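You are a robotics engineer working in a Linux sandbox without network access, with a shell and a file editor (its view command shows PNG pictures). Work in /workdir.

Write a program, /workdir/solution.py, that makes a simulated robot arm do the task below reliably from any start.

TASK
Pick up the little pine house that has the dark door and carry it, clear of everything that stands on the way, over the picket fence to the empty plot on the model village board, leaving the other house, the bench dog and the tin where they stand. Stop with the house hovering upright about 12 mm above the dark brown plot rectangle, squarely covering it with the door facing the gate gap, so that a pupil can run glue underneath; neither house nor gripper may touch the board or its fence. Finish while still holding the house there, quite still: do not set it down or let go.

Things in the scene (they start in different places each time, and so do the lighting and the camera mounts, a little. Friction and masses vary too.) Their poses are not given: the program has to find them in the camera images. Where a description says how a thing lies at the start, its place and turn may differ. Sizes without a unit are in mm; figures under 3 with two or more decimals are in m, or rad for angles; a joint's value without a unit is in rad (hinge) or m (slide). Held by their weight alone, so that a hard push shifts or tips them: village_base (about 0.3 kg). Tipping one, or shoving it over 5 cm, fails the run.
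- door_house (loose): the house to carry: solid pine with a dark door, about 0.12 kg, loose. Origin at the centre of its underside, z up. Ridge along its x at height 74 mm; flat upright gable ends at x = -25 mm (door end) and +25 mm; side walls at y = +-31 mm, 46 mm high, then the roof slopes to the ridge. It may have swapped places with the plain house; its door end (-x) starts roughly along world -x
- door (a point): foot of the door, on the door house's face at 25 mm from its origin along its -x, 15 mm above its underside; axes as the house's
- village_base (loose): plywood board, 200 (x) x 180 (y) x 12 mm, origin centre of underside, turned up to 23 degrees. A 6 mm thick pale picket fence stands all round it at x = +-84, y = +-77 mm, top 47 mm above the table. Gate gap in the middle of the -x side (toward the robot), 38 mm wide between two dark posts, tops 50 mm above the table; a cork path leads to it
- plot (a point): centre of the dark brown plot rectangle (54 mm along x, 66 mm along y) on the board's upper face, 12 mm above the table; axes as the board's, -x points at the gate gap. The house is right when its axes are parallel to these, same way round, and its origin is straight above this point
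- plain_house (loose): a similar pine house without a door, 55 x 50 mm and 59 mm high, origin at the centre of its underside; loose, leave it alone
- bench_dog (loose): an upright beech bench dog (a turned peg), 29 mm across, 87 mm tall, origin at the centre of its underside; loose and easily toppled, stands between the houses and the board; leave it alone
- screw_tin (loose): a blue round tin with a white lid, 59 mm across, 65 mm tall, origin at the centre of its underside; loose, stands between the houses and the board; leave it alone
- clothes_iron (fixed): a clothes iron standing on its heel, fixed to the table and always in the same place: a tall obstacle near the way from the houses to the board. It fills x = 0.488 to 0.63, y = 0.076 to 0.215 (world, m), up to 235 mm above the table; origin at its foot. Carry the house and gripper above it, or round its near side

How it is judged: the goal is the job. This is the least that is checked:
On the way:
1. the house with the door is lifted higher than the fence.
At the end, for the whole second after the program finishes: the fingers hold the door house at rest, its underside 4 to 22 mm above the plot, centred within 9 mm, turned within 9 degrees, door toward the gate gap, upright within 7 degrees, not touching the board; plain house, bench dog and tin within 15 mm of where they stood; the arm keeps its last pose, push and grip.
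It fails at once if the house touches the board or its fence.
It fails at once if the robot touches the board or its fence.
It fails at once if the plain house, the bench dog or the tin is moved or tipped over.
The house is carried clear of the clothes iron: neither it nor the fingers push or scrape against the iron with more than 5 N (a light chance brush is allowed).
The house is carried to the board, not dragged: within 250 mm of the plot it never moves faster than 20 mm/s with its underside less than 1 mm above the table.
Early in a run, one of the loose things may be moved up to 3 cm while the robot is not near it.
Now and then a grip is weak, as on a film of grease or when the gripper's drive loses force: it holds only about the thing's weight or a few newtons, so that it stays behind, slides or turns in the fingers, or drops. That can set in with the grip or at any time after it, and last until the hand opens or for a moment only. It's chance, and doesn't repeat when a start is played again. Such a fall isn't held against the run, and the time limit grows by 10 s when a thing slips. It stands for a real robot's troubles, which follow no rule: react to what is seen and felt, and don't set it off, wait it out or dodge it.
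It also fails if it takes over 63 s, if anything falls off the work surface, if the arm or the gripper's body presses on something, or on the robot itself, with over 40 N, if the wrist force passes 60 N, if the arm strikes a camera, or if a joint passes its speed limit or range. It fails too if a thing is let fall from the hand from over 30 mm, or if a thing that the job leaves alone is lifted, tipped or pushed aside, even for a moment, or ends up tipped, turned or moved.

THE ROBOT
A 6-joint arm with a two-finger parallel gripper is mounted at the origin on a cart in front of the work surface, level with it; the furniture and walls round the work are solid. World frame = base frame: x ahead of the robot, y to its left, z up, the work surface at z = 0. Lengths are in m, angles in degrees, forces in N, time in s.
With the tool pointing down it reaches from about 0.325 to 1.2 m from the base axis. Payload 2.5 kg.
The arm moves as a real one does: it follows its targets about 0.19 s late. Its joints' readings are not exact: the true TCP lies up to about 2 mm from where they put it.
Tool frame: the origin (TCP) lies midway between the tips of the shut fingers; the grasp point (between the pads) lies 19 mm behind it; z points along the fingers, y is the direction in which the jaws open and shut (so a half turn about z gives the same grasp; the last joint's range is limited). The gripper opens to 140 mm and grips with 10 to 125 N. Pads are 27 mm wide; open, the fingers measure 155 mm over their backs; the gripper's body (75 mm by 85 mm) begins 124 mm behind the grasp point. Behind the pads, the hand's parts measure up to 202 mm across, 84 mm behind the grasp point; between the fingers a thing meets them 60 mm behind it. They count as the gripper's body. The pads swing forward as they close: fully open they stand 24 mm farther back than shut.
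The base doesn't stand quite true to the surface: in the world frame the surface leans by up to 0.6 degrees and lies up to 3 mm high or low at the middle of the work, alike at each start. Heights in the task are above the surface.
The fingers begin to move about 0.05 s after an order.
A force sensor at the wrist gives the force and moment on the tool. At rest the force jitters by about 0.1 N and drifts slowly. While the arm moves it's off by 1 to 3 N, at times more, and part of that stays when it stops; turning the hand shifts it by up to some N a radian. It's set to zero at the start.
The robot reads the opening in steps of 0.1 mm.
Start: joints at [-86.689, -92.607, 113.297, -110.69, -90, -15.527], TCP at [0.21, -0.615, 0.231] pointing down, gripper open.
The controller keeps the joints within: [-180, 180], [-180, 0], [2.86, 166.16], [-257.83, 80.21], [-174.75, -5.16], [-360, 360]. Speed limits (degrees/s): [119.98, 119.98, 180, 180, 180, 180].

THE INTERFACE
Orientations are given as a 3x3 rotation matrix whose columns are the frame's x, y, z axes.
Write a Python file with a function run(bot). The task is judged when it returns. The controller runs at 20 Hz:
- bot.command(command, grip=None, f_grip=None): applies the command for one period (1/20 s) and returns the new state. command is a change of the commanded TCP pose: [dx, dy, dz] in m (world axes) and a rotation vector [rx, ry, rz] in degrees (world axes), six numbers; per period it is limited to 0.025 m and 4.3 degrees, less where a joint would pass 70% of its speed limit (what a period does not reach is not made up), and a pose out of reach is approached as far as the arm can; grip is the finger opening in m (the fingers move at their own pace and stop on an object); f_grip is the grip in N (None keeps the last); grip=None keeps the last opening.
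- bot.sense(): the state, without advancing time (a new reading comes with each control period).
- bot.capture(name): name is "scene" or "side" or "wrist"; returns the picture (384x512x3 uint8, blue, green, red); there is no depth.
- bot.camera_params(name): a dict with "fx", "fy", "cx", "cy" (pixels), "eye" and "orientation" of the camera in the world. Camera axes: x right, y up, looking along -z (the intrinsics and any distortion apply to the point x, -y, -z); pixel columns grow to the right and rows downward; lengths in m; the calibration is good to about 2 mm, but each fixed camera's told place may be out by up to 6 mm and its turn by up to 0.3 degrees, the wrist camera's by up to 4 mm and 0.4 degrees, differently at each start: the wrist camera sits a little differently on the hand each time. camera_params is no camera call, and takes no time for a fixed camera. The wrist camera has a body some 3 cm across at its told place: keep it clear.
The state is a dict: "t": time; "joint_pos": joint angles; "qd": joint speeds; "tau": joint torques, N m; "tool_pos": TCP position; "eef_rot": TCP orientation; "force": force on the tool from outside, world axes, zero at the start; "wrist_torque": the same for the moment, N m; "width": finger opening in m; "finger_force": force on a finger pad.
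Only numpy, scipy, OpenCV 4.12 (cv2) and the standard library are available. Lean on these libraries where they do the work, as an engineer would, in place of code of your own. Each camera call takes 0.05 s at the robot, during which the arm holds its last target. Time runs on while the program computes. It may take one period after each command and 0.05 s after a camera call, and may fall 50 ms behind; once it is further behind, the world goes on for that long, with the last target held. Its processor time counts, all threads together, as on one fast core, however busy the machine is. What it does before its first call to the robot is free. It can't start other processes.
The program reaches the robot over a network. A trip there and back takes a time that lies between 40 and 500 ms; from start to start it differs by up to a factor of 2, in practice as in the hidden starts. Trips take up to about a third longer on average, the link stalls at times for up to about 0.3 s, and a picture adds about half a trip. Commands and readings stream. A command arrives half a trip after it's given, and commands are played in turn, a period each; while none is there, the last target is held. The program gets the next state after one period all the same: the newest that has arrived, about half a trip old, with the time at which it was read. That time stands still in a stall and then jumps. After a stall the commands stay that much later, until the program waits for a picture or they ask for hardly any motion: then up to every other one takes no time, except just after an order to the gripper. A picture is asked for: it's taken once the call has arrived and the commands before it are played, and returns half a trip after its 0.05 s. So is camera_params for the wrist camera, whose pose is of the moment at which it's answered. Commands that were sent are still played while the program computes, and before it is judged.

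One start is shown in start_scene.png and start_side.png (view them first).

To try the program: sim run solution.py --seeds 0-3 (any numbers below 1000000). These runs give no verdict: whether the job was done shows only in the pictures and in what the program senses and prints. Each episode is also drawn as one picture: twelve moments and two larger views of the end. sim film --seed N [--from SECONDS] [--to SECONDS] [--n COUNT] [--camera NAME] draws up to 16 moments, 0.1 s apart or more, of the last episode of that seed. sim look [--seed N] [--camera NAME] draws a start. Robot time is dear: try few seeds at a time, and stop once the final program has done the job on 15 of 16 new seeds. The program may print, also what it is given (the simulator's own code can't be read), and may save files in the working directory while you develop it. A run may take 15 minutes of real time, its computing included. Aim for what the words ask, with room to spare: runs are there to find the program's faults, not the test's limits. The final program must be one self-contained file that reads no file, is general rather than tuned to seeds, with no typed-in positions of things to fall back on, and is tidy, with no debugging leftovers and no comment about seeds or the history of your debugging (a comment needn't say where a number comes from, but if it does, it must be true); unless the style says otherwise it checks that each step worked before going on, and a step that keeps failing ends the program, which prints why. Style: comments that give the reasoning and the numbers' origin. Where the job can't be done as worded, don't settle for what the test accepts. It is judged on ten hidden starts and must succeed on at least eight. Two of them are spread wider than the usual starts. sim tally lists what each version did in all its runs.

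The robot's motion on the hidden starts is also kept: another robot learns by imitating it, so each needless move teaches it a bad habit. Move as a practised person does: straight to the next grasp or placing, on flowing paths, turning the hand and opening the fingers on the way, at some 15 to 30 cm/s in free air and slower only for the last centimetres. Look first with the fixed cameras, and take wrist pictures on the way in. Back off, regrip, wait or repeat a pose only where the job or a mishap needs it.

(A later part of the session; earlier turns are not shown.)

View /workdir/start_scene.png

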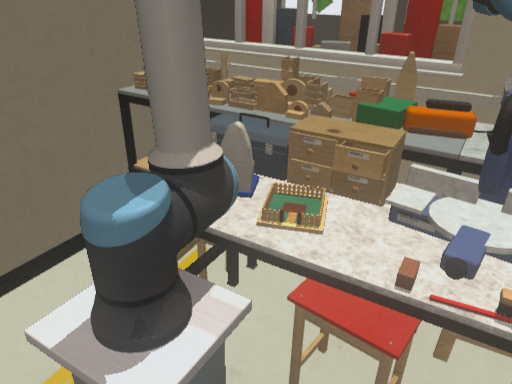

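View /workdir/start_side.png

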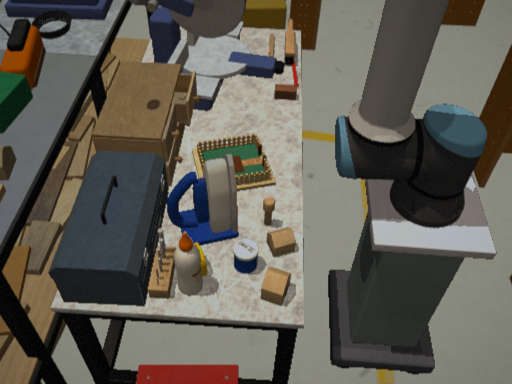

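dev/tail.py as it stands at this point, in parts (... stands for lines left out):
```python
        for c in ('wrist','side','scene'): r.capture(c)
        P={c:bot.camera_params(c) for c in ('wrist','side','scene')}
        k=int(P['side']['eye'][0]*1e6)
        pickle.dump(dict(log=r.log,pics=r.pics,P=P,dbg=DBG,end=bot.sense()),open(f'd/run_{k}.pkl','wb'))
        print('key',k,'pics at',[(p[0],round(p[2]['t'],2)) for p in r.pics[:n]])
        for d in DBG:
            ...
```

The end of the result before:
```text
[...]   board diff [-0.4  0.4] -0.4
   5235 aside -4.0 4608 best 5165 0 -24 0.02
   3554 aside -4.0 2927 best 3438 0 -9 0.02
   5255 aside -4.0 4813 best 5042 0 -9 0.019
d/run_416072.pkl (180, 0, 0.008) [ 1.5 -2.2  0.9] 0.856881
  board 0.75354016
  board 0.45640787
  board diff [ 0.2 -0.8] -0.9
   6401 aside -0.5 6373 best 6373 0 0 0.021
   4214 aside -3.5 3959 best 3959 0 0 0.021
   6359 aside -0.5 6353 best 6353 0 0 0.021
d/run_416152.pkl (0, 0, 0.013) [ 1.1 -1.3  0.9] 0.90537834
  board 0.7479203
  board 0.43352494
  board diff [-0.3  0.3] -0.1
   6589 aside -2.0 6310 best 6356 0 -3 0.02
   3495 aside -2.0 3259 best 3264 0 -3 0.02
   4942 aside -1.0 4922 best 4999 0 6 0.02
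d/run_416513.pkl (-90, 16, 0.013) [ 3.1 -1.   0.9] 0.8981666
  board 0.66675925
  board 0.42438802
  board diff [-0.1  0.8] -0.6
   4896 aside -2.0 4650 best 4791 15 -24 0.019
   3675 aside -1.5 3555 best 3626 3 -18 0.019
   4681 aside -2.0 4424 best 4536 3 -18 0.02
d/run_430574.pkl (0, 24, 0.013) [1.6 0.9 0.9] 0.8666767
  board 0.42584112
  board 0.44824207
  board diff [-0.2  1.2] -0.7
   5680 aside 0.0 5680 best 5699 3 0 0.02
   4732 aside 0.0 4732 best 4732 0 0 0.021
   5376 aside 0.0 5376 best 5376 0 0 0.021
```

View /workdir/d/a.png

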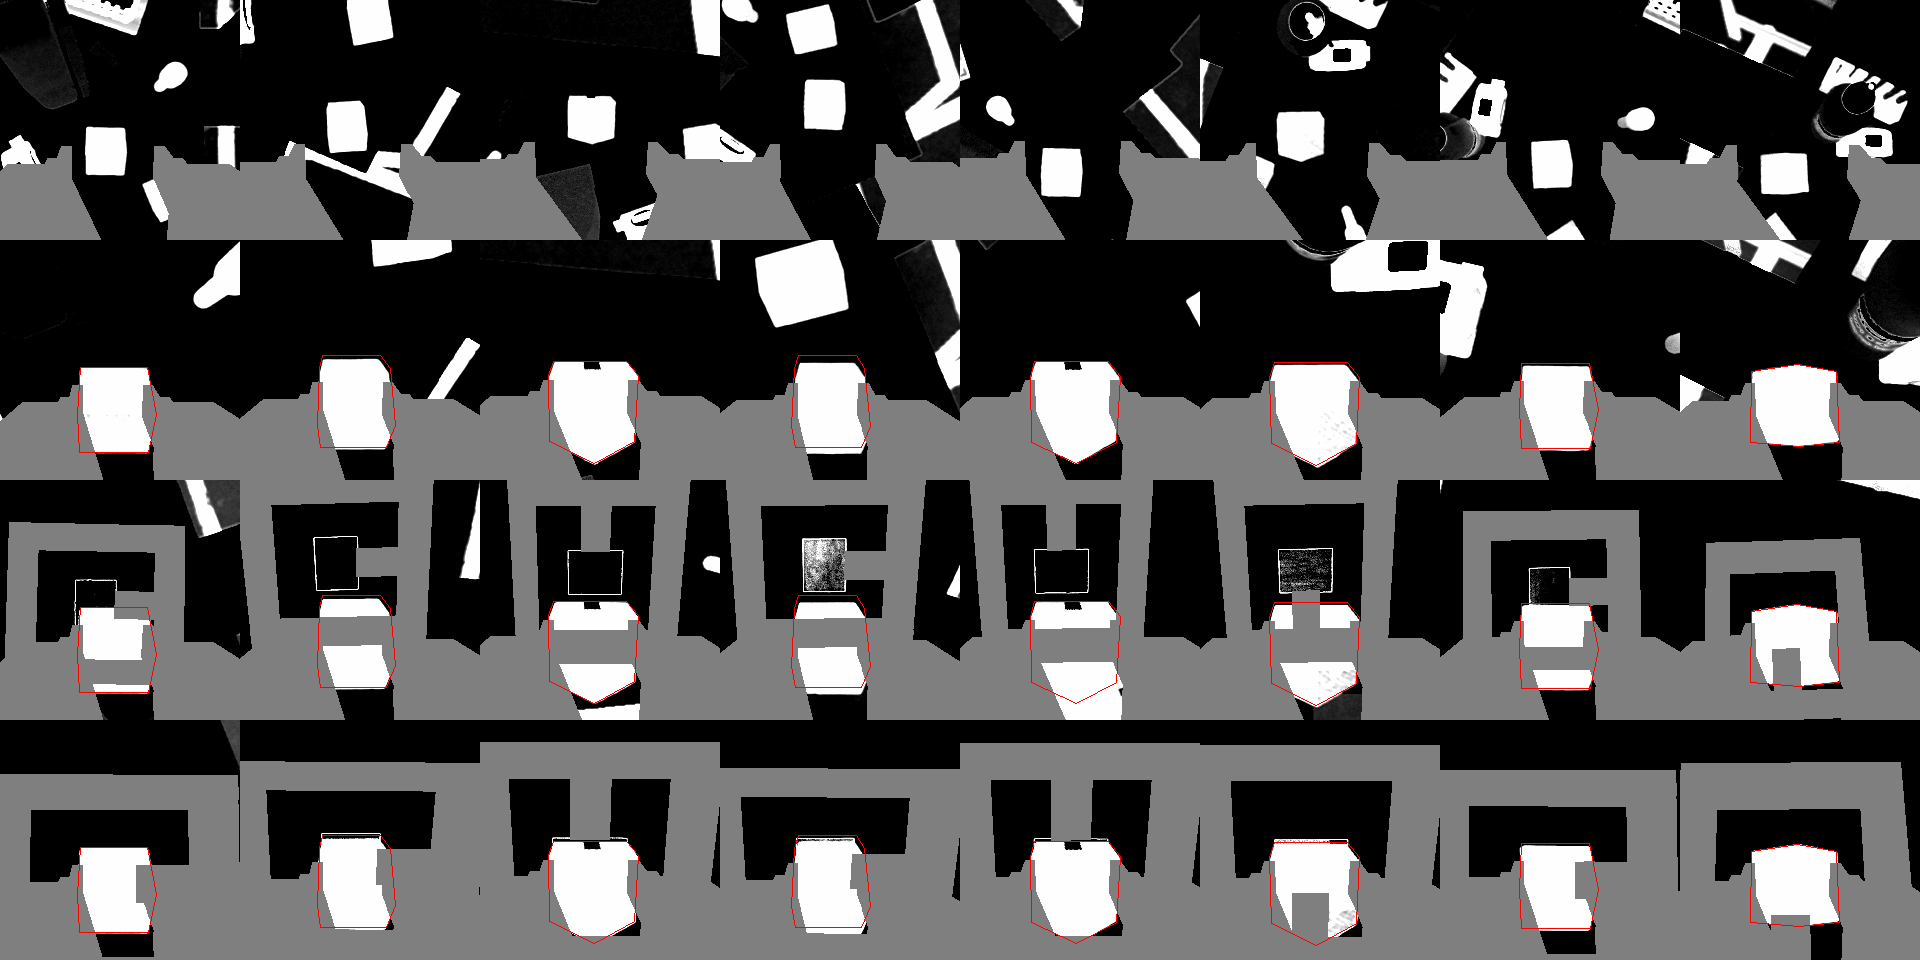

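```bash
cd /workdir; python3 - <<'E'
import pickle,glob,numpy as np
for f in sorted(glob.glob('d/run_*')):
    D=pickle.load(open(f,'rb')); im=[p for p in D['pics'] if p[0]=='wrist'][2][1].astype(float)
    h=lambda a:np.percentile((a[...,1]-a[...,0])/(a[...,2]-a[...,0]+1e-3),[2,50,98]).round(2)
    print(f,h(im[200:260,250:300]),h(im[163:168,245:270]))
E
cat > solution.py <<'E'
"""Pick up the pine house with the door and hold it 12 mm above the plot on the village board.

The fixed cameras give the first places of all things. One wrist picture on the way down to the
house and one on the way down to the plot refine them, and a last one checks the result. Things
are found by sliding their silhouettes over colour-ratio maps, which shadows hardly change.
Poses are 4x4 matrices; lengths are in metres and angles in degrees.
"""
import cv2
import numpy as np
from scipy.interpolate import PchipInterpolator
from scipy.ndimage import convolve1d
from scipy.spatial.transform import Rotation

cv2.setNumThreads(1)  # all threads count against the clock, so more of them gain nothing

PERIOD = 0.05
FAST, NEAR, SLOW = 0.28, 0.18, 0.05  # m/s: free air, among things, last centimetres
CREEP = 0.012          # m/s: well under the 20 mm/s that counts as dragging near the plot
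TURN_RATE = 55.0       # degrees/s, under the controller's 4.3 degrees a period
GRIP_FORCE = 40.0      # over thirty times the house's weight, harmless to solid pine
HOVER = 0.012          # asked gap between house and plot
BOARD_TOP = 0.012
CARRY_HEIGHT = 0.125   # of the house's underside: 38 mm over the bench dog, the tallest loose thing
LOOK_HEIGHT = 0.19     # of the fingertips for the picture of the house: the knuckles are above the iron
MIN_REACH = 0.35       # the arm's inner limit of 0.325 plus a margin
ATTEMPTS = 4           # at some 12 s each, as many as fit in the time limit


class Failure(Exception):
    """A step failed and trying it again would not help."""


class Mishap(Exception):
    """The house is out of the fingers, or must be put down, and has to be picked up anew."""


# ---------------------------------------------------------------- geometry

def pose(position=(0, 0, 0), rotation=np.eye(3)):
    T = np.eye(4)
    T[:3, :3], T[:3, 3] = rotation, position
    return T


def turn(axis, angle):
    return Rotation.from_euler(axis, angle, degrees=True).as_matrix()


def apply(T, points):
    return np.asarray(points) @ T[:3, :3].T + T[:3, 3]


def shifted(T, offset):
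    return pose(T[:3, 3] + offset, T[:3, :3])


def raised(T, height):
    return shifted(T, [0, 0, height])


def at_height(T, z):
    return raised(T, z - T[2, 3])


def yaw_of(T):
    return np.degrees(np.arctan2(T[1, 0], T[0, 0]))


def distance_between(A, B):
    """Horizontal distance."""
    return np.linalg.norm(A[:2, 3] - B[:2, 3])


def angle_between(A, B):
    return np.degrees(Rotation.from_matrix(A[:3, :3].T @ B[:3, :3]).magnitude())


def on_table(x, y, yaw=0.0):
    """Pose of a thing standing at x, y. The surface's lean is the same at each start; this plane
    was measured by touching the surface with the shut fingers at four places."""
    return pose([x, y, -0.0019 - 0.0013 * x + 0.009 * y], turn("z", yaw))


def house_corners(half_length, half_width, eaves, ridge):
    gable = [(-half_width, 0), (half_width, 0), (half_width, eaves), (0, ridge), (-half_width, eaves)]
    return np.array([(x, y, z) for x in (-half_length, half_length) for y, z in gable])


def cylinder(radius, bottom, top):
    angles = np.linspace(0, 2 * np.pi, 16, endpoint=False)
    return np.array([(radius * np.cos(a), radius * np.sin(a), z) for z in (bottom, top) for a in angles])


def block(half_x, half_y, bottom, top, x=0.0, y=0.0):
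    return np.array([(x + dx, y + dy, z) for z in (bottom, top)
                     for dx in (-half_x, half_x) for dy in (-half_y, half_y)])


def laid_down(corners, rotation):
    turned = corners @ rotation.T
    return turned - [*turned[:, :2].mean(0), turned[:, 2].min()]


# ---------------------------------------------------------------- the things and the hand

HOUSE = house_corners(0.025, 0.031, 0.046, 0.074)
FENCE = ([(x, 0, 0.003, 0.08) for x in (-0.084, 0.084)]  # centre x, y and half sizes of its four sides
         + [(0, y, 0.087, 0.003) for y in (-0.077, 0.077)])

# A look is a list of convex parts, each painted over the last: +1 where the colour sought must
# show, -1 where it must not, 0 where either may. Sizes that the task does not give (the plain
# house's eaves, the dog's shank, the tin's lid, the path) are estimated from pictures.
LOOKS = {
    "door house": [(HOUSE, 1)],
    "plain house": [(house_corners(0.0275, 0.025, 0.037, 0.059), 1)],
    "bench dog": [(cylinder(0.0095, 0, 0.06), 1), (cylinder(0.0145, 0.06, 0.087), 1)],
    "tin": [(cylinder(0.028, 0, 0.056), 1), (cylinder(0.0295, 0.056, 0.065), -1)],
    "board": [(block(0.081, 0.074, BOARD_TOP, BOARD_TOP), 1),            # lawn
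              (block(0.027, 0.033, BOARD_TOP, BOARD_TOP), -1),           # plot
              (block(0.027, 0.014, BOARD_TOP, BOARD_TOP, -0.054), -1)]   # path
             + [(block(half_x, half_y, BOARD_TOP, 0.047, x, y), 0) for x, y, half_x, half_y in FENCE],
}
# The house on a side wall, on a roof slope (pitched 42 degrees) and on a gable end.
TOPPLED_LOOKS = [[(laid_down(HOUSE, rotation), 1)] for rotation in (turn("x", 90), turn("x", 138), turn("y", 90))]
# The path, the fence and the board's rim have the colour of the house.
PALE_BOARD_PARTS = ([block(0.03, 0.017, BOARD_TOP, BOARD_TOP, -0.055)]
                    + [block(0.012, 0.092, 0, 0.05, x=x) for x in (-0.09, 0.09)]
                    + [block(0.102, 0.01, 0, 0.05, y=y) for y in (-0.082, 0.082)])

# Obstacles are upright prisms with rounded corners: half x, half y, rounding radius, height.
BULK = {
    "door house": (0.025, 0.031, 0, 0.074),
    "plain house": (0.0275, 0.025, 0, 0.059),
    "bench dog": (0, 0, 0.0145, 0.087),
    "tin": (0, 0, 0.0295, 0.065),
    "board": (0.1, 0.09, 0, BOARD_TOP),
}
# Keep-out shapes for what stands in the same place at each start, estimated from pictures. The
# iron stands askew in the box that the task gives, which leaves room at that box's corners.
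SHELF = (on_table(0.83, 0.0), (0.2, 0.5, 0, 0.22))           # drawers, drills and toolbox at the back
FIXTURES = [
    (on_table(0.568, 0.145, 20), (0.066, 0.054, 0, 0.235)),  # clothes iron
    (on_table(0.583, 0.325), (0, 0, 0.029, 0.205)),          # glue bottle
    (on_table(0.578, 0.262, 30), (0.018, 0.037, 0, 0.078)),  # tape measure
    SHELF,
]
BENCH = (0.32, 0.60, -0.42, 0.42)  # x and y range of the free surface in front of those


def obstacles_of(things, without=None):
    fence = [(things["board"] @ pose([x, y, 0]), (half_x, half_y, 0, 0.05)) for x, y, half_x, half_y in FENCE]
    return FIXTURES + fence + [(T, BULK[name]) for name, T in things.items() if name != without]


def clearance(points, obstacles):
    """Distance of each point from the nearest obstacle (negative inside)."""
    nearest = np.full(points.shape[:-1], np.inf)
    for T, (half_x, half_y, radius, height) in obstacles:
        local = (points - T[:3, 3]) @ T[:3, :3]
        dx, dy = np.abs(local[..., 0]) - half_x, np.abs(local[..., 1]) - half_y
        side = np.hypot(np.maximum(dx, 0), np.maximum(dy, 0)) + np.minimum(np.maximum(dx, dy), 0) - radius
        top = local[..., 2] - height
        distance = np.where((side > 0) & (top > 0), np.hypot(side, top), np.maximum(side, top))
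        nearest = np.minimum(nearest, distance)
    return nearest


def tip_setback(opening):
    """How far the fingertips stand behind the TCP; a parabola through the stated 24 mm at 140 mm."""
    return 0.024 * (opening / 0.14) ** 2


def hand_points(opening):
    """Points on the outside of the fingers, the gripper's body and the camera, in the tool frame.
    The steps in the fingers' backs were read off a picture from the side camera."""
    points = []
    for back, half_x, thickness in [(0, 0.0135, 0.0075), (0.014, 0.0135, 0.0075), (0.028, 0.0135, 0.014),
                                    (0.044, 0.0135, 0.014), (0.058, 0.018, 0.031), (0.085, 0.018, 0.031)]:
        points += [(x, side * y, -back - tip_setback(opening)) for x in (-half_x, 0, half_x)
                   for side in (-1, 1) for y in (opening / 2, opening / 2 + thickness)]
    points += [(x, y, -back) for back in (0.12, 0.15, 0.18) for x in (-0.02, 0.02) for y in (-0.069, 0.069)]
    camera = block(0.016, 0.016, -0.24, -0.208, 0.081, -0.012)
    return np.vstack([points, cylinder(0.045, -0.143, -0.19), cylinder(0.05, -0.23, -0.28), camera])


def finger_parts(opening):
    """The two pads, and the links behind them, as convex parts in the tool frame."""
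    tip, half, pads, links = -tip_setback(opening), opening / 2, [], []
    for side in (-1, 1):
        pads.append(block(0.0135, 0.00375, tip - 0.03, tip, y=side * (half + 0.00375)))
        links.append(block(0.0135, 0.007, tip - 0.06, tip - 0.028, y=side * (half + 0.007)))
        links.append(np.vstack([block(0.02, 0.017, tip - 0.06, tip - 0.056, y=side * (half + 0.016)),
                                block(0.02, 0.031, -0.15, -0.14, y=side * 0.041)]))
    return pads, links


# ---------------------------------------------------------------- seeing

def fill_hull(canvas, points, value, zoom):
    """Fill the hull of pixel `points`, to a 16th of a pixel, on a canvas `zoom` times as fine."""
    hull = cv2.convexHull(np.round(((points + 0.5) * zoom - 0.5) * 16).astype(np.int32))
    return cv2.fillConvexPoly(canvas, hull, float(value), shift=4)


def paint(shape, parts, rim):
    """Template from (pixel points, value) parts, with a negative rim that is `rim` pixels wide.
    Its two signs weigh the same, so it scores 1 on a perfect match and 0 on any plain ground."""
    zoom = 3  # drawn finer and shrunk, so that edges can fall between pixels
    size = (shape[0] * zoom, shape[1] * zoom)
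    values, covered = np.zeros(size, np.float32), np.zeros(size, np.uint8)
    for points, value in parts:
        fill_hull(values, points, value, zoom)
        fill_hull(covered, points, 1, zoom)
    width = 2 * int(round(rim * zoom)) + 1
    values -= cv2.dilate(covered, np.ones((width, width), np.uint8)) - covered
    values = cv2.resize(values, shape[::-1], interpolation=cv2.INTER_AREA)
    inside, outside = np.maximum(values, 0), np.maximum(-values, 0)
    return 0.5 * (inside / max(inside.sum(), 1) - outside / outside.sum())


def peak_offset(scores, index):
    """Where the parabola through a maximum and its two neighbours peaks, relative to `index`."""
    if not 0 < index < len(scores) - 1:
        return 0.0
    before, at, after = scores[index - 1:index + 2]
    return 0.5 * (before - after) / min(before - 2 * at + after, -1e-9)


class View:
    """One picture with its camera. Colour maps run from -1 (not that colour) to +1; 0 is unknown."""

    def __init__(self, image, params, camera):
        self.image = image.astype(np.float32)
        self.camera = camera
        self.intrinsics = np.array([[params["fx"], 0, -params["cx"]],
                                    [0, -params["fy"], -params["cy"]], [0, 0, -1]])
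        self.hidden = np.zeros(image.shape[:2], np.uint8)
        blue, green, red = cv2.split(self.image)
        total = blue + green + red + 15  # the offset calms the ratios in dark places
        self.ratios = {"wood": (red - blue) / total, "blue": (blue - red) / total,
                       "green": (green - red) / total}
        # In sample pictures green lay over half the way from blue to red in pine, under 0.45 in the plot.
        self.not_brown = ((green - blue) - 0.46 * (red - blue)) / total

    def project(self, points):
        rays = apply(np.linalg.inv(self.camera), points) @ self.intrinsics.T
        return rays[:, :2] / rays[:, 2:]

    def hide(self, T, parts):
        """Treat what lies within the outlines of these convex parts, placed at T, as unknown."""
        for part in parts:
            fill_hull(self.hidden, self.project(apply(T, part)), 1, 1)

    def colour_map(self, colour, unknown=0):
        """The bench is nearly grey, so its median ratio is the tint of the light. The thresholds
        part it from the wood, the tin and the lawn in sample pictures, hazy ones included."""
        x0, x1, y0, y1 = BENCH
        u, v = np.round(self.project(np.mgrid[x0:x1:20j, y0:y1:40j, 0:0:1j].reshape(3, -1).T)).astype(int).T
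        seen = (u >= 0) & (u < self.image.shape[1]) & (v >= 0) & (v < self.image.shape[0])
        samples = self.ratios["wood"][v[seen], u[seen]]
        greyish = samples[np.abs(samples) < 0.09]
        tint = np.median(greyish) if greyish.size else 0.0
        threshold = {"wood": tint + 0.07, "blue": 0.06 - tint, "green": 0.04}[colour]
        soft = (self.ratios[colour] - np.float32(threshold)) / 0.04
        if colour == "wood":
            soft = np.minimum(soft, self.not_brown / 0.006)
        return np.where(self.hidden, np.float32(unknown), np.clip(soft, -1, 1))

    def locate(self, look, colour, area, yaws, cell, taken=()):
        """Best place of a look within `area` (x and y range) and `yaws`, off the `taken` obstacles.

        The colour map is warped onto the level plane through the thing's middle, where its
        silhouette hardly changes with its place. Returns the pose and a score, 1 if perfect."""
        x0, x1, y0, y1 = area
        middle = np.array([(x0 + x1) / 2, (y0 + y1) / 2])
        eye = self.camera[:3, 3]
        heights = look[0][0][:, 2]
        level = on_table(*middle)[2, 3] + (heights.min() + heights.max()) / 2
        rim = 0.007 / cell

        def flatten(points):
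            on_plane = eye[:2] + (points - eye)[:, :2] * (level - eye[2]) / (points[:, 2:] - eye[2])
            return (on_plane - middle) / cell

        outlines = [[(flatten(apply(on_table(*middle, yaw), part)), value) for part, value in look]
                    for yaw in yaws]
        half = int(max(np.abs(points).max() for parts in outlines for points, _ in parts) + rim + 2)
        xs, ys = np.arange(x0, x1 + cell / 2, cell), np.arange(y0, y1 + cell / 2, cell)
        plane = np.array([[cell, 0, x0 - half * cell], [0, cell, y0 - half * cell], [0, 0, level], [0, 0, 1]])
        flat = cv2.warpPerspective(colour, self.intrinsics @ np.linalg.inv(self.camera)[:3] @ plane,
                                   (len(xs) + 2 * half, len(ys) + 2 * half),
                                   flags=cv2.INTER_LINEAR | cv2.WARP_INVERSE_MAP)
        templates = [paint((2 * half + 1,) * 2, [(points + half, value) for points, value in parts], rim)
                     for parts in outlines]
        scores = np.array([cv2.matchTemplate(flat, template, cv2.TM_CCORR) for template in templates])
        # Nothing stands with its centre nearer than the dog's radius to another thing.
        scores[:, clearance(np.stack(np.meshgrid(xs, ys, 0.0), -1)[:, :, 0], taken) < 0.014] = -1
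        k, j, i = np.unravel_index(scores.argmax(), scores.shape)
        yaw = np.interp(k + peak_offset(scores.max((1, 2)), k), np.arange(len(yaws)), yaws)
        return on_table(xs[i] + cell * peak_offset(scores[k, j], i),
                        ys[j] + cell * peak_offset(scores[k, :, i], j), yaw), scores[k, j, i]

    def refine(self, look, colour, guess, reach, yaw_reach, taken=()):
        """Search near a guess, then once more, finely, with the silhouette as seen at the place found."""
        for cell, yaw_step in ((0.003, 6.0), (0.0015, 2.0)):
            x, y = guess[:2, 3]
            count = np.ceil(yaw_reach / yaw_step)
            guess, score = self.locate(look, colour, (x - reach, x + reach, y - reach, y + reach),
                                       yaw_of(guess) + yaw_step * np.arange(-count, count + 1), cell, taken)
            reach, yaw_reach = 0.009, min(yaw_reach, 6)
        return guess, score


def find_board(view):
    """The board's pose and score. Its gate is toward the robot, give or take 23 degrees."""
    green = view.colour_map("green")
    guess, _ = view.locate(LOOKS["board"], green, BENCH, [-20, 0, 20], 0.008)
    return view.refine(LOOKS["board"], green, guess, 0.024, 18)


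def find_things(view, board):
    """Poses of all loose things, and the door house's score.

    The door is often turned away from the side camera, so the houses are told apart by size.
    The door's end is the one toward world -x, as the task says."""
    # The houses are on the robot's left, beyond the dog and the tin. Farther back than x = 0.54
    # the iron's blue handle would pass for the tin.
    area = (BENCH[0], 0.54, board[1, 3], BENCH[3])
    view.hide(board, [block(0.1, 0.09, 0, 0.03)])
    wood = view.colour_map("wood")
    things = {"board": board}
    taken, fits = obstacles_of(things), []
    for _ in range(2):
        guess, _ = view.locate(LOOKS["plain house"], wood, area, [-45, 0, 45], 0.004, taken)
        fits.append({name: view.refine(LOOKS[name], wood, on_table(*guess[:2, 3]), 0.03, 72, taken)
                     for name in ("door house", "plain house")})
        taken = taken + [(fits[-1]["door house"][0], (0, 0, 0.035, 0.074))]
    plain, door = sorted(fits, key=lambda fit: fit["door house"][1] - fit["plain house"][1])
    things["door house"], house_score = door["door house"]
    things["plain house"] = plain["plain house"][0]
    for name in ("door house", "plain house"):
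        view.hide(things[name], [LOOKS[name][0][0]])
    for name, colour_name in (("tin", "blue"), ("bench dog", "wood")):
        colour, taken = view.colour_map(colour_name, unknown=-1), obstacles_of(things)
        guess, _ = view.locate(LOOKS[name], colour, area, [0], 0.004, taken)
        place, score = view.refine(LOOKS[name], colour, guess, 0.012, 0, taken)
        if score > 0.3:  # if not, it stands hidden behind the iron, away from the houses
            things[name] = place
    return things, house_score


def find_house(view, things, reach, fallen):
    """The door house's pose and score in a wrist picture. Its silhouette is the same after a half
    turn, so it is taken to have turned less than a quarter turn from its last known heading."""
    board, wood = things["board"], view.colour_map("wood")
    house, score = view.refine(LOOKS["door house"], wood, things["door house"], reach, 84, FIXTURES)
    base = 0.0
    if np.all(np.abs(apply(np.linalg.inv(board), house[:3, 3])[:2]) < (0.084, 0.077)):  # within the fence
        base = BOARD_TOP
        house, score = view.refine([(HOUSE + [0, 0, base], 1)], wood, house, 0.015, 84)
    if fallen and any(view.refine([(look[0][0] + [0, 0, base], 1)], wood, house, 0.03, 180)[1] > score + 0.02
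                      for look in TOPPLED_LOOKS):
        raise Failure("the house has toppled, and this program cannot stand it up")
    return raised(house, base), score


def update_neighbours(view, things):
    """Find the house's neighbours anew in a wrist picture, as one may have been moved by 3 cm.
    One that is not clearly seen keeps its place from the side camera."""
    found = {name: things[name] for name in ("board", "door house")}
    view.hide(things["door house"], [HOUSE])
    for name, colour, yaw_reach in (("plain house", "wood", 18), ("tin", "blue", 0), ("bench dog", "wood", 0)):
        if name in things:
            place, score = view.refine(LOOKS[name], view.colour_map(colour, unknown=-1), things[name],
                                       0.045, yaw_reach, obstacles_of(found))
            found[name] = place if score > 0.6 else things[name]
            if name == "plain house":
                view.hide(found[name], [LOOKS[name][0][0]])
    things.update(found)


def mount_error(view, tool, opening):
    """The shift of the wrist camera, in its own axes, that puts the fingertips where they are seen.
    It takes out most of the 4 mm and 0.4 degrees by which the camera's told pose may be wrong."""
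    pads, links = ([view.project(apply(tool, part)) for part in parts] for parts in finger_parts(opening))
    reach = 10  # pixels; those errors make up to 7
    corner = np.vstack(pads).min(0).astype(int) - 4
    width, height = np.vstack(pads).max(0).astype(int) + 4 - corner
    template = paint((height, width), [(points - corner, 0) for points in links]
                     + [(points - corner, 1) for points in pads], 3)
    # Glare can turn the black fingers grey, so darkness counts from the local minimum.
    bright = view.image.max(2)
    floor = cv2.blur(cv2.erode(bright, np.ones((31, 31), np.uint8)), (15, 15))
    dark = np.clip(1 - (bright - floor - 15) / 35, -1, 1)
    u, v = corner - reach
    scores = cv2.matchTemplate(dark[v:v + height + 2 * reach, u:u + width + 2 * reach], template, cv2.TM_CCORR)
    j, i = np.unravel_index(scores.argmax(), scores.shape)
    if scores[j, i] < 0.6:  # no contrast behind the fingers: the told pose will have to do
        return np.zeros(3)
    du, dv = i + peak_offset(scores[j], i) - reach, j + peak_offset(scores[:, i], j) - reach
    depth = -apply(np.linalg.inv(view.camera) @ tool, [0, 0, -tip_setback(opening)])[2]
    return np.array([-du, dv, 0]) * depth / view.intrinsics[0, 0]


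def check_in_hand(view, tool, grasp, things):
    """Where the held house is. Returns its pose and how much lower it reaches for having slipped.

    Flat pads let it only slide and turn about the jaw axis. Each such pose is scored by the pixels
    of wood that its silhouette covers, less the other pixels that it covers."""
    view.hide(things["board"], PALE_BOARD_PARTS)
    view.hide(SHELF[0], [block(*SHELF[1][:2], 0, 0.1)])
    house = tool @ np.linalg.inv(grasp.tool)
    outline = view.project(apply(house, HOUSE))
    (u0, v0), (u1, v1) = outline.min(0).astype(int) - [10, 45], outline.max(0).astype(int) + [10, 25]
    wood = cv2.resize(view.colour_map("wood")[v0:v1, u0:u1], None, fx=2, fy=2)
    pivot, jaw_axis = apply(tool, [0, 0, -0.019]), tool[:3, 1]
    across = np.cross(jaw_axis, [0, 0, -1])

    def score(sag=0.0, tilt=0.0, aside=0.0):
        turned = Rotation.from_rotvec(tilt * jaw_axis, degrees=True).apply(apply(house, HOUSE) - pivot)
        points = view.project(turned + pivot + aside * across - [0, 0, sag]) - [u0, v0]
        return np.vdot(wood, fill_hull(np.zeros_like(wood), points, 1, 2)) / 4

    # Gripped up to 4 mm off centre is no slip. Small costs favour the plainer of two equal fits.
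    firm, aside = max((score(aside=aside) - 1e4 * abs(aside), aside) for aside in np.linspace(-0.004, 0.004, 17))
    slipped, sag, tilt = max((score(sag, tilt) - 3 * abs(tilt), sag, tilt)
                             for sag in np.arange(0, 0.05, 0.003) for tilt in range(-30, 31, 5))
    if slipped < firm + 100:  # a gain of less than 2 pixels along one 65-pixel edge
        return shifted(house, aside * across), 0.0
    return house, sag + 0.031 * np.sin(np.radians(abs(tilt)))


# ---------------------------------------------------------------- planning

class Grasp:
    """A way to hold the house from above: the tool's pose in the house's frame, and the opening.

    `heading` is where the camera sits round the house: -90 puts the pads on the gable ends, 0 and
    180 on the side walls. `lean` tips the hand about the jaw axis, away from the camera's side,
    which leaves the pads flat on the wood. `gap` is the room left between each pad and the house."""

    def __init__(self, heading, lean, gap):
        gables = heading == -90
        self.heading, self.lean = heading, lean
        self.width = 0.05 if gables else 0.062
        self.opening = self.width + 2 * gap
        rotation = turn("z", heading) @ np.diag([1.0, -1, -1]) @ turn("y", lean)
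        # On the gables the pads hold the house above its centre of mass (30 mm), so that it hangs.
        grasp_point = np.array([0, 0, 0.04 if gables else 0.033])
        self.tool = pose(grasp_point + 0.019 * rotation[:, 2], rotation)
        self.open_points, self.shut_points = hand_points(self.opening), hand_points(self.width)
        self.laden_points = np.vstack([self.shut_points, apply(np.linalg.inv(self.tool), HOUSE)])
        # The clearance that a less plain grasp must gain to be chosen.
        self.cost = 0.0001 * abs(lean) + (0 if gables else 0.007) + 0.7 * (0.013 - gap)

    def hover_pose(self, board):
        return raised(board, BOARD_TOP + HOVER) @ self.tool

    def viewing_pose(self, board):
        """Tool pose for the picture of the plot: at carrying height, and far enough short of the
        plot for the camera to see past the house. Leaning brings the camera over the house."""
        short = 0.035 + 0.0018 * max(self.lean, 0)
        return board @ pose(turn("z", self.heading) @ [-short, 0, CARRY_HEIGHT]) @ self.tool


GRASPS = [Grasp(heading, lean, gap) for heading in (-90, 0, 180)
          for lean in (0, 8, 16, 24, -8, -16) for gap in (0.013, 0.008)]


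def choose_grasp(things, current=None):
    """The plainest grasp with room for the hand at the house and at the board, and that room. The
    hand goes straight down and up among upright prisms, so its lowest pose is the tightest."""
    house, board = things["door house"], things["board"]
    at_house = np.array([apply(house @ grasp.tool, grasp.open_points) for grasp in GRASPS])
    at_board = np.array([[apply(T, grasp.shut_points) for T in (grasp.hover_pose(board), grasp.viewing_pose(board))]
                         for grasp in GRASPS])
    rooms = np.minimum(clearance(at_house, obstacles_of(things, without="door house")).min(1),
                       clearance(at_board, FIXTURES).min((1, 2)))

    def merit(choice):
        grasp, room = choice
        # Once the hand is turned for a grasp, it turns to another only if that one is too tight.
        kept = current is not None and grasp.heading == current.heading and room > 0.005
        return min(room, 0.016) - grasp.cost + 0.02 * kept + 0.002 * (grasp is current)

    return max(zip(GRASPS, rooms), key=merit)


def route(start, end, points, speed, carrying=False):
    """Waypoints on the shortest gentle curve between two tool poses that keeps `points` (tool
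    frame) 22 mm off the fixtures, or no nearer than at its ends, and the wrist outside the arm's
    inner limit. A carried house stays low and over the bench where it can, in case it slips."""
    u = np.linspace(0, 1, 41)[:, None]
    spin = Rotation.from_matrix(end[:3, :3] @ start[:3, :3].T).as_rotvec()
    rotations = Rotation.from_rotvec(u * spin).as_matrix() @ start[:3, :3]
    offsets = points @ rotations.transpose(0, 2, 1)
    line = start[:3, 3] + u * (end[:3, 3] - start[:3, 3])
    # The curve leaves the straight line by offsets chosen where it passes the iron's two sides.
    passes = np.sort((np.array([0.04, 0.19]) - line[0, 1]) / (line[-1, 1] - line[0, 1] + 1e-9))
    first = np.clip(passes[0], 0.12, 0.7)
    knots = [0, first, np.clip(passes[1], first + 0.2, 0.9), 1]
    bows = 0.015 * np.arange(-8, 5)
    shapes = np.array([[(0, 0, 0), (early, 0, rise), (late, 0, rise), (0, 0, 0)]
                       for early in bows for late in bows if abs(early - late) < 0.07
                       for rise in (0, 0.04, 0.08, 0.13)])
    curves = line + PchipInterpolator(knots, shapes, axis=1)(u[:, 0])
    wrist = np.linalg.norm((curves - 0.3 * rotations[:, :, 2])[..., :2], axis=-1)
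    allowed = wrist.min(1) >= min(MIN_REACH, wrist[0, 0] - 0.002, wrist[0, -1] - 0.002)
    cost = np.linalg.norm(np.diff(curves, axis=1), axis=-1).sum(1)
    if carrying:
        allowed &= curves[..., 0].min(1) >= min(BENCH[0] + 0.05, line[0, 0], line[-1, 0]) - 1e-6
        cost += shapes[:, 1, 2]
    at_ends = clearance(line[[0, -1], None] + offsets[[0, -1]], FIXTURES).min(1)
    from_ends = np.linalg.norm(line[:, None] - line[[0, -1]], axis=-1)
    needed = np.minimum(0.022, (at_ends - 0.002 + 0.1 * from_ends).min(1))
    for curve in curves[allowed][np.argsort(cost[allowed])]:
        if all(np.all(clearance(curve[some, None] + offsets[some], FIXTURES).min(1) >= needed[some])
               for some in (np.s_[::4], np.s_[:])):  # a sparse test first saves time
            return [(pose(p, R), speed) for p, R in zip(curve[1:], rotations[1:])]
    return [(at_height(start, 0.33), speed), (at_height(end, 0.33), speed), (end, speed)]  # over the iron


# ---------------------------------------------------------------- moving

class Arm:
    """Keeps track of the commanded pose, streams smooth motions and takes the pictures."""

    def __init__(self, bot):
        self.bot = bot
        self.state = bot.sense()
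        self.target = self.tool()
        self.wrist_params = params = bot.camera_params("wrist")
        self.mount = np.linalg.inv(self.target) @ pose(params["eye"], params["orientation"])

    def tool(self):
        return pose(self.state["tool_pos"], self.state["eef_rot"])

    def step(self, target, **grip):
        spin = Rotation.from_matrix(target[:3, :3] @ self.target[:3, :3].T).as_rotvec(degrees=True)
        self.state = self.bot.command(np.r_[target[:3, 3] - self.target[:3, 3], spin], **grip)
        self.target = target

    def follow(self, waypoints, going_well=lambda: True, **grip):
        """Move through (pose, speed) waypoints without stopping. Smoothing the timed path over
        0.45 s rounds its corners and gives a gentle start and stop. Once `going_well` is false
        the arm brakes along the path. Returns the tool's pose at that moment, or else None."""
        start = self.target
        times, rows, last = [0.0], [np.r_[start[:3, 3], 0, 0, 0]], start
        for T, speed in waypoints:
            duration = max(np.linalg.norm(T[:3, 3] - last[:3, 3]) / speed, angle_between(last, T) / TURN_RATE)
            times.append(times[-1] + duration + 1e-6)
            rows.append(np.r_[T[:3, 3], Rotation.from_matrix(T[:3, :3] @ start[:3, :3].T).as_rotvec()])
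            last = T
        window = np.hanning(11)[1:-1]
        ticks = np.arange(-3, np.ceil(times[-1] / PERIOD) + 5)
        path = np.column_stack([np.interp(ticks * PERIOD, times, column) for column in np.transpose(rows)])
        path = convolve1d(path, window / window.sum(), axis=0, mode="nearest")

        def pose_at(tick):
            row = np.array([np.interp(tick, ticks, column) for column in path.T])
            return pose(row[:3], Rotation.from_rotvec(row[3:]).as_matrix() @ start[:3, :3])

        for tick in ticks:
            self.step(pose_at(tick), **grip)
            grip = {}
            if not going_well():
                trouble_at = self.tool()
                for extra in np.cumsum([0.75, 0.5, 0.25]):
                    self.step(pose_at(tick + extra))
                return trouble_at
        return None

    def settle(self):
        """Let the lagging arm come within 2 mm of its target. Most of the rest is gone by the time
        the next call reaches the robot."""
        for _ in range(40):
            if (np.linalg.norm(self.state["tool_pos"] - self.target[:3, 3]) < 0.002
                    and angle_between(self.tool(), self.target) < 0.5):
                return
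            self.step(self.target)
        raise Failure("the arm did not reach its target")

    def move_fingers(self, opening):
        """Order an opening and wait until the fingers have moved and then stood still for 0.1 s.
        Time is taken from the readings, which stand still when the link stalls."""
        self.step(self.target, grip=opening, f_grip=GRIP_FORCE)
        width, still_until = self.state["width"], self.state["t"] + 0.8
        for _ in range(60):
            self.step(self.target)
            if abs(self.state["width"] - width) > 0.0003:
                width, still_until = self.state["width"], self.state["t"] + 0.09
            if self.state["t"] > still_until:
                return

    def fixed_view(self, name):
        params = self.bot.camera_params(name)
        return View(self.bot.capture(name), params, pose(params["eye"], params["orientation"]))

    def wrist_view(self, check_mount=False):
        self.settle()
        image = self.bot.capture("wrist")
        self.state = self.bot.sense()
        tool, opening = self.tool(), self.state["width"]
        view = View(image, self.wrist_params, tool @ self.mount)
        if check_mount:
            self.mount = self.mount @ pose(mount_error(view, tool, opening))
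            view.camera = tool @ self.mount
        pads, links = finger_parts(opening)
        view.hide(tool, pads + links)
        return view


# ---------------------------------------------------------------- the job

class Job:
    """The steps of the task, with what is known so far of the things and of the grasp."""

    def __init__(self, bot):
        self.arm = Arm(bot)
        self.things = self.grasp = None
        self.fallen = False  # whether the house left the fingers by itself

    def has_house(self):
        """The pads give 1 to 2 mm under the grip; 5 mm less than the house means that it is gone."""
        return -0.005 < self.arm.state["width"] - self.grasp.width < 0.003

    def grips_firmly(self):
        return self.has_house() and self.arm.state["finger_force"] > 0.5 * GRIP_FORCE

    def survey(self):
        """The scene camera has the clearer view of the board, but the arm hides the houses from it."""
        for _ in range(3):
            board, board_score = find_board(self.arm.fixed_view("scene"))
            self.things, house_score = find_things(self.arm.fixed_view("side"), board)
            if board_score > 0.5 and house_score > 0.55:  # clear views score about 0.9
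                self.grasp, _ = choose_grasp(self.things)
                return
        raise Failure("the fixed cameras do not show the board and the house")

    def look_pose(self):
        return at_height(self.things["door house"] @ self.grasp.tool, LOOK_HEIGHT)

    def approach(self):
        """Go above the house, turning the hand and setting the fingers on the way, and look."""
        arm, things = self.arm, self.things
        for _ in range(3):
            rise = [(at_height(arm.target, LOOK_HEIGHT), NEAR)] if arm.target[2, 3] < LOOK_HEIGHT - 0.01 else []
            start = rise[0][0] if rise else arm.target
            arm.follow(rise + route(start, self.look_pose(), self.grasp.open_points, FAST), grip=self.grasp.opening)
            view = arm.wrist_view(check_mount=True)
            view.hide(things["board"], PALE_BOARD_PARTS)
            # A 3 cm move and the side camera's error make 45 mm; a falling house can skid farther.
            house, score = find_house(view, things, 0.12 if self.fallen else 0.048, self.fallen)
            if score < 0.5:
                continue
            below_the_hand = distance_between(house, things["door house"]) < 0.05
            things["door house"] = house
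            update_neighbours(view, things)
            self.grasp, room = choose_grasp(things, self.grasp)
            if below_the_hand:  # from farther off, the fingers may have hidden a part of it
                if room < 0.002:
                    raise Failure("there is no room for the fingers round the house")
                return
        raise Failure("the wrist camera does not show the house")

    def near_plot(self):
        """Whether the house stands where it must not be dragged: 250 mm, and a margin."""
        return distance_between(self.things["door house"], self.things["board"]) < 0.275

    def grip(self):
        """Line up while the fingertips are still above the bench dog, go straight down and close."""
        arm, grasp = self.arm, self.grasp
        goal = self.things["door house"] @ grasp.tool
        arm.follow(route(arm.target, at_height(goal, 0.12), grasp.open_points, NEAR)
                   + [(raised(goal, 0.012), NEAR), (goal, SLOW)], grip=grasp.opening)
        self.fallen = False
        for _ in range(3):
            if self.near_plot():  # the first pad to touch shoves the house at the finger's speed
                for opening in np.arange(grasp.width + 0.008, grasp.width - 0.001, -2 * CREEP * PERIOD):
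                    arm.step(goal, grip=opening, f_grip=GRIP_FORCE)
            arm.move_fingers(0.0)
            if self.grips_firmly():
                return
            missed = not self.has_house()
            arm.move_fingers(grasp.opening)
            if missed:
                raise Mishap("the fingers missed the house")
            print("The grip is weak; closing again.")
        raise Failure("the gripper does not build up its force")

    def lose(self, tool):
        """The fingers are empty: open them and expect the house below where they lost it."""
        house = tool @ np.linalg.inv(self.grasp.tool)
        self.things["door house"] = on_table(*house[:2, 3], yaw_of(house))
        self.fallen = True
        self.arm.move_fingers(self.grasp.opening)
        raise Mishap("the house slipped out of the fingers")

    def put_back(self, sag):
        """Set the house down where it stood, the one place known to have room for the open hand."""
        arm, grasp = self.arm, self.grasp
        # 4 mm of extra height allow for an error in the sag and make a harmless fall.
        goal = raised(self.things["door house"] @ grasp.tool, sag + 0.004)
        way = []
        if distance_between(arm.target, goal) > 0.005:
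            start, end = (at_height(T, goal[2, 3] + CARRY_HEIGHT) for T in (arm.target, goal))
            way = [(start, NEAR)] + route(start, end, grasp.laden_points, FAST, carrying=True)
        if way or arm.target[2, 3] > goal[2, 3] + 0.02:
            way.append((raised(goal, 0.02), NEAR))
        # With the least grip force an early touch only pushes the house back up the pads.
        for waypoints, force in ((way, GRIP_FORCE), ([(goal, SLOW)], 10.0)):
            lost_at = arm.follow(waypoints, self.has_house, f_grip=force)
            if lost_at is not None:
                self.lose(lost_at)
        arm.settle()
        arm.move_fingers(grasp.opening)
        raise Mishap("the grip did not hold, so the house was put down")

    def move_and_check(self, waypoints):
        """Move with the house, then see where the board is and how the house sits in the fingers.
        Returns the house's pose, or None if a passing dip in the grip force cut the move short."""
        arm, things = self.arm, self.things
        trouble_at = arm.follow(waypoints, self.grips_firmly)
        if self.has_house():
            view = arm.wrist_view()
        if not self.has_house():
            self.lose(arm.tool() if trouble_at is None else trouble_at)
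        if trouble_at is None:
            fingers = view.hidden.copy()
            view.hide(arm.tool() @ np.linalg.inv(self.grasp.tool), [1.05 * HOUSE])
            board, score = view.refine(LOOKS["board"], view.colour_map("green"), things["board"], 0.048, 18)
            if score < 0.3:  # with the plot hidden behind the house, a good match scores about 0.45
                raise Failure("the wrist camera does not show the board")
            things["board"], view.hidden = board, fingers
        house, sag = check_in_hand(view, arm.tool(), self.grasp, things)
        if sag > 0.004 or not self.grips_firmly():
            self.put_back(sag)
        return house if trouble_at is None else None

    def carry(self):
        """Lift the house straight up and carry it, past the iron, to where the plot can be seen."""
        arm, grasp = self.arm, self.grasp
        top = at_height(arm.target, (self.things["door house"] @ grasp.tool)[2, 3] + CARRY_HEIGHT)
        way = [(raised(arm.target, 0.004), CREEP if self.near_plot() else SLOW)]
        for _ in range(3):
            way += [(top, NEAR)] + route(top, grasp.viewing_pose(self.things["board"]), grasp.laden_points,
                                         FAST, carrying=True)
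            if self.move_and_check(way) is not None:
                return
            top, way = at_height(arm.target, max(top[2, 3], arm.target[2, 3])), []
        raise Failure("the grip force keeps dipping")

    def lower(self):
        """Come over the plot while still above the fence, go straight down, and check the result."""
        arm, grasp = self.arm, self.grasp
        goal = grasp.hover_pose(self.things["board"])
        for _ in range(4):
            height = arm.target[2, 3] - goal[2, 3]
            way = [(raised(goal, step), NEAR) for step in (0.055, 0.015) if step < height]
            house = self.move_and_check(way + [(goal, SLOW)])
            if house is None:
                continue
            board = self.things["board"]
            offset, twist = distance_between(house, board), abs(yaw_of(house) - yaw_of(board))
            if offset < 0.0035 and twist < 3.5:  # well within the 9 mm and 9 degrees allowed
                print(f"Holding the house over the plot, seen {1000 * offset:.1f} mm off centre "
                      f"and turned by {twist:.1f} degrees.")
                return
            goal = raised(board, BOARD_TOP + HOVER) @ np.linalg.inv(house) @ arm.tool()
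        raise Failure("the house could not be centred over the plot")


def run(bot):
    job = Job(bot)
    try:
        job.survey()
        for _ in range(ATTEMPTS):
            try:
                job.approach()
                job.grip()
                job.carry()
                job.lower()
                return
            except Mishap as mishap:
                print(f"Mishap: {mishap}.")
        raise Failure(f"the house was not delivered in {ATTEMPTS} attempts")
    except Failure as failure:
        print(f"Stopped: {failure}.")
E
cat > dev/tail.py <<'E'

import pickle
DBG=[]
def _spy(name,fmt):
    f=globals()[name]
    def g(*a,**k):
        r=f(*a,**k); DBG.append((name,fmt(r,*a))); return r
    globals()[name]=g
_xy=lambda T:(T[:2,3].round(4).tolist(),round(float(yaw_of(T)),1))
_spy('find_board',lambda r,*a:(_xy(r[0]),round(float(r[1]),2)))
_spy('find_things',lambda r,*a:(_xy(r[0]['door house']),round(float(r[1]),2),len(r[0])))
_spy('find_house',lambda r,*a:(_xy(r[0]),round(float(r[1]),2)))
_spy('mount_error',lambda r,*a:(r*1e3).round(1).tolist())
_spy('choose_grasp',lambda r,*a:(r[0].heading,r[0].lean,round(r[0].opening,3),round(float(r[1]),4)))
_spy('check_in_hand',lambda r,v,tool,g,th:('aside',round(1e3*float(distance_between(r[0],tool@np.linalg.inv(g.tool))),1),'sag',round(float(r[1]),4),'board',_xy(th['board'])))
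class Rec:
    def __init__(s,b): s.b=b; s.log=[]; s.pics=[]
    def command(s,*a,**k): r=s.b.command(*a,**k); s.log.append((r,a,k)); return r
    def sense(s): return s.b.sense()
    def camera_params(s,n): return s.b.camera_params(n)
    def capture(s,n):
        t=s.b.sense(); im=s.b.capture(n); s.pics.append((n,im,s.b.sense(),t)); return im
_run=run
def run(bot):
    r=Rec(bot)
    try: _run(r)
    finally:
        n=len(r.pics)
        for c in ('wrist','side','scene'): r.capture(c)
        P={c:bot.camera_params(c) for c in ('wrist','side','scene')}
        k=int(P['side']['eye'][0]*1e6)
        pickle.dump(dict(log=r.log,pics=r.pics,P=P,dbg=DBG,end=bot.sense()),open(f'd/run_{k}.pkl','wb'))
        print('key',k,'pics at',[round(p[2]['t'],2) for p in r.pics[:n]])
        for d in DBG: print(*d)
E
mkdir -p d/old; mv d/run_* d/old; cat solution.py dev/tail.py > dev/a.py; sim run dev/a.py --seeds 23,25,26,28,100,101 | grep -v drawn
```

```text
d/run_402865.pkl [0.54 0.6  0.66] [0.31 0.34 0.38]
d/run_404032.pkl [0.53 0.55 0.57] [0.33 0.36 0.38]
d/run_407820.pkl [0.53 0.55 0.6 ] [-2.5   0.36  2.11]
d/run_415368.pkl [0.52 0.64 0.73] [0.39 0.41 0.44]
d/run_416072.pkl [0.52 0.55 0.66] [0.31 0.33 0.35]
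d/run_416152.pkl [0.54 0.56 0.77] [0.38 0.41 0.43]
d/run_416513.pkl [0.55 0.6  0.67] [-4.19  0.39  0.8 ]
d/run_430574.pkl [0.52 0.55 0.58] [-3.78 -3.2  -2.91]
seed 23: ran (14.87 s, 0.32 s of it while the program computed)
  peaks (forces smoothed over 0.04 s; joint_speed as a share of its limit): {'wrist_N': 15.06, 'joint_speed': 0.39}
  printed:
    Holding the house over the plot, seen 1.8 mm off centre and turned by 0.8 degrees.
    key 410616 pics at [0.28, 0.56, 5.14, 11.02, 12.69]
    find_board (([0.4861, -0.1942], -18.5), 0.96)
    find_things (([0.4898, 0.3264], -11.4), 0.93, 5)
    choose_grasp (0, 0, 0.088, 0.0171)
    mount_error [-1.9, 1.4, 0.0]
    find_house (([0.4904, 0.3267], -12.4), 0.86)
    choose_grasp (0, 0, 0.088, 0.0171)
    check_in_hand ('aside', 0.5, 'sag', 0.0, 'board', ([0.4725, -0.2052], -17.9))
    check_in_hand ('aside', 0.0, 'sag', 0.0, 'board', ([0.4721, -0.2033], -18.7))
seed 25: ran (13.52 s, 0.17 s of it while the program computed)
  peaks (forces smoothed over 0.04 s; joint_speed as a share of its limit): {'wrist_N': 12.69, 'joint_speed': 0.4}
  printed:
    Holding the house over the plot, seen 0.7 mm off centre and turned by 0.5 degrees.
    key 399799 pics at [0.24, 0.42, 4.6, 9.95, 11.51]
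    find_board (([0.4509, -0.2576], -7.4), 0.95)
    find_things (([0.4243, 0.2362], -3.9), 0.93, 4)
    choose_grasp (-90, 0, 0.076, 0.0347)
    mount_error [2.0, 1.1, 0.0]
    find_house (([0.4279, 0.2308], -4.4), 0.96)
    choose_grasp (-90, 0, 0.076, 0.0278)
    check_in_hand ('aside', 0.0, 'sag', 0.0, 'board', ([0.447, -0.2323], -6.1))
    check_in_hand ('aside', 0.0, 'sag', 0.0, 'board', ([0.4468, -0.2315], -6.7))
seed 26: ran (14.42 s, 0.28 s of it while the program computed)
  peaks (forces smoothed over 0.04 s; joint_speed as a share of its limit): {'wrist_N': 15.85, 'joint_speed': 0.38}
  printed:
    Holding the house over the plot, seen 0.3 mm off centre and turned by 0.3 degrees.
    key 411990 pics at [0.31, 0.55, 5.16, 10.41, 12.17]
    find_board (([0.4773, -0.0564], 8.7), 0.95)
    find_things (([0.4787, 0.3221], -1.1), 0.92, 5)
    choose_grasp (0, 0, 0.088, 0.0171)
    mount_error [0.4, 3.1, 0.0]
    find_house (([0.451, 0.3215], -4.7), 0.76)
    choose_grasp (0, 0, 0.088, 0.0189)
    check_in_hand ('aside', 0.5, 'sag', 0.0, 'board', ([0.4891, -0.0607], 9.7))
    check_in_hand ('aside', 0.0, 'sag', 0.0, 'board', ([0.4889, -0.0608], 9.9))
seed 28: ran (14.78 s, 0.23 s of it while the program computed)
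  peaks (forces smoothed over 0.04 s; joint_speed as a share of its limit): {'wrist_N': 10.46, 'joint_speed': 0.43}
  printed:
    Holding the house over the plot, seen 1.8 mm off centre and turned by 1.9 degrees.
    key 399607 pics at [0.31, 0.59, 5.31, 10.78, 12.56]
    find_board (([0.4663, -0.145], -21.6), 0.9)
    find_things (([0.4769, 0.3465], 12.2), 0.94, 5)
    choose_grasp (-90, 16, 0.076, 0.0202)
    mount_error [0.8, -3.2, 0.0]
    find_house (([0.4609, 0.3339], 13.0), 0.96)
    choose_grasp (-90, 16, 0.076, 0.0192)
    check_in_hand ('aside', 0.0, 'sag', 0.0, 'board', ([0.4739, -0.1494], -21.8))
    check_in_hand ('aside', 0.0, 'sag', 0.0, 'board', ([0.4756, -0.1494], -23.6))
seed 100: ran (13.34 s, 0.22 s of it while the program computed)
  peaks (forces smoothed over 0.04 s; joint_speed as a share of its limit): {'wrist_N': 11.96, 'joint_speed': 0.41}
  printed:
    Holding the house over the plot, seen 2.6 mm off centre and turned by 0.9 degrees.
    key 405849 pics at [0.24, 0.46, 4.52, 9.67, 11.36]
    find_board (([0.5015, -0.2051], -21.6), 0.97)
    find_things (([0.4236, 0.2036], 5.0), 0.92, 5)
    choose_grasp (-90, 8, 0.076, 0.0216)
    mount_error [-0.4, 1.6, 0.0]
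    find_house (([0.422, 0.2031], 5.1), 0.96)
    choose_grasp (-90, 8, 0.076, 0.0218)
    check_in_hand ('aside', 1.0, 'sag', 0.0, 'board', ([0.4733, -0.1971], -21.3))
    check_in_hand ('aside', 1.5, 'sag', 0.0, 'board', ([0.4738, -0.196], -22.3))
seed 101: ran (19.69 s, 0.22 s of it while the program computed)
  peaks (forces smoothed over 0.04 s; joint_speed as a share of its limit): {'wrist_N': 11.83, 'joint_speed': 0.4}
  printed:
    Mishap: the grip did not hold, so the house was put down.
    Holding the house over the plot, seen 1.1 mm off centre and turned by 0.5 degrees.
    key 427891 pics at [0.25, 0.46, 5.01, 7.72, 10.88, 16.0, 17.65]
    find_board (([0.448, -0.112], 3.7), 0.96)
    find_things (([0.4214, 0.3201], -23.6), 0.92, 5)
    choose_grasp (-90, 0, 0.076, 0.0544)
    mount_error [-1.3, 1.5, 0.0]
    find_house (([0.3961, 0.3085], -25.6), 0.95)
    choose_grasp (-90, 0, 0.076, 0.025)
    check_in_hand ('aside', 0.0, 'sag', 0.006, 'board', ([0.448, -0.112], 3.7))
    mount_error [0.2, -0.1, 0.0]
    find_house (([0.3971, 0.3087], -25.4), 0.96)
    choose_grasp (-90, 0, 0.076, 0.026)
    check_in_hand ('aside', 1.0, 'sag', 0.0, 'board', ([0.4499, -0.119], 4.3))
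    check_in_hand ('aside', 0.5, 'sag', 0.0, 'board', ([0.4497, -0.1183], 3.8))
6 run
```

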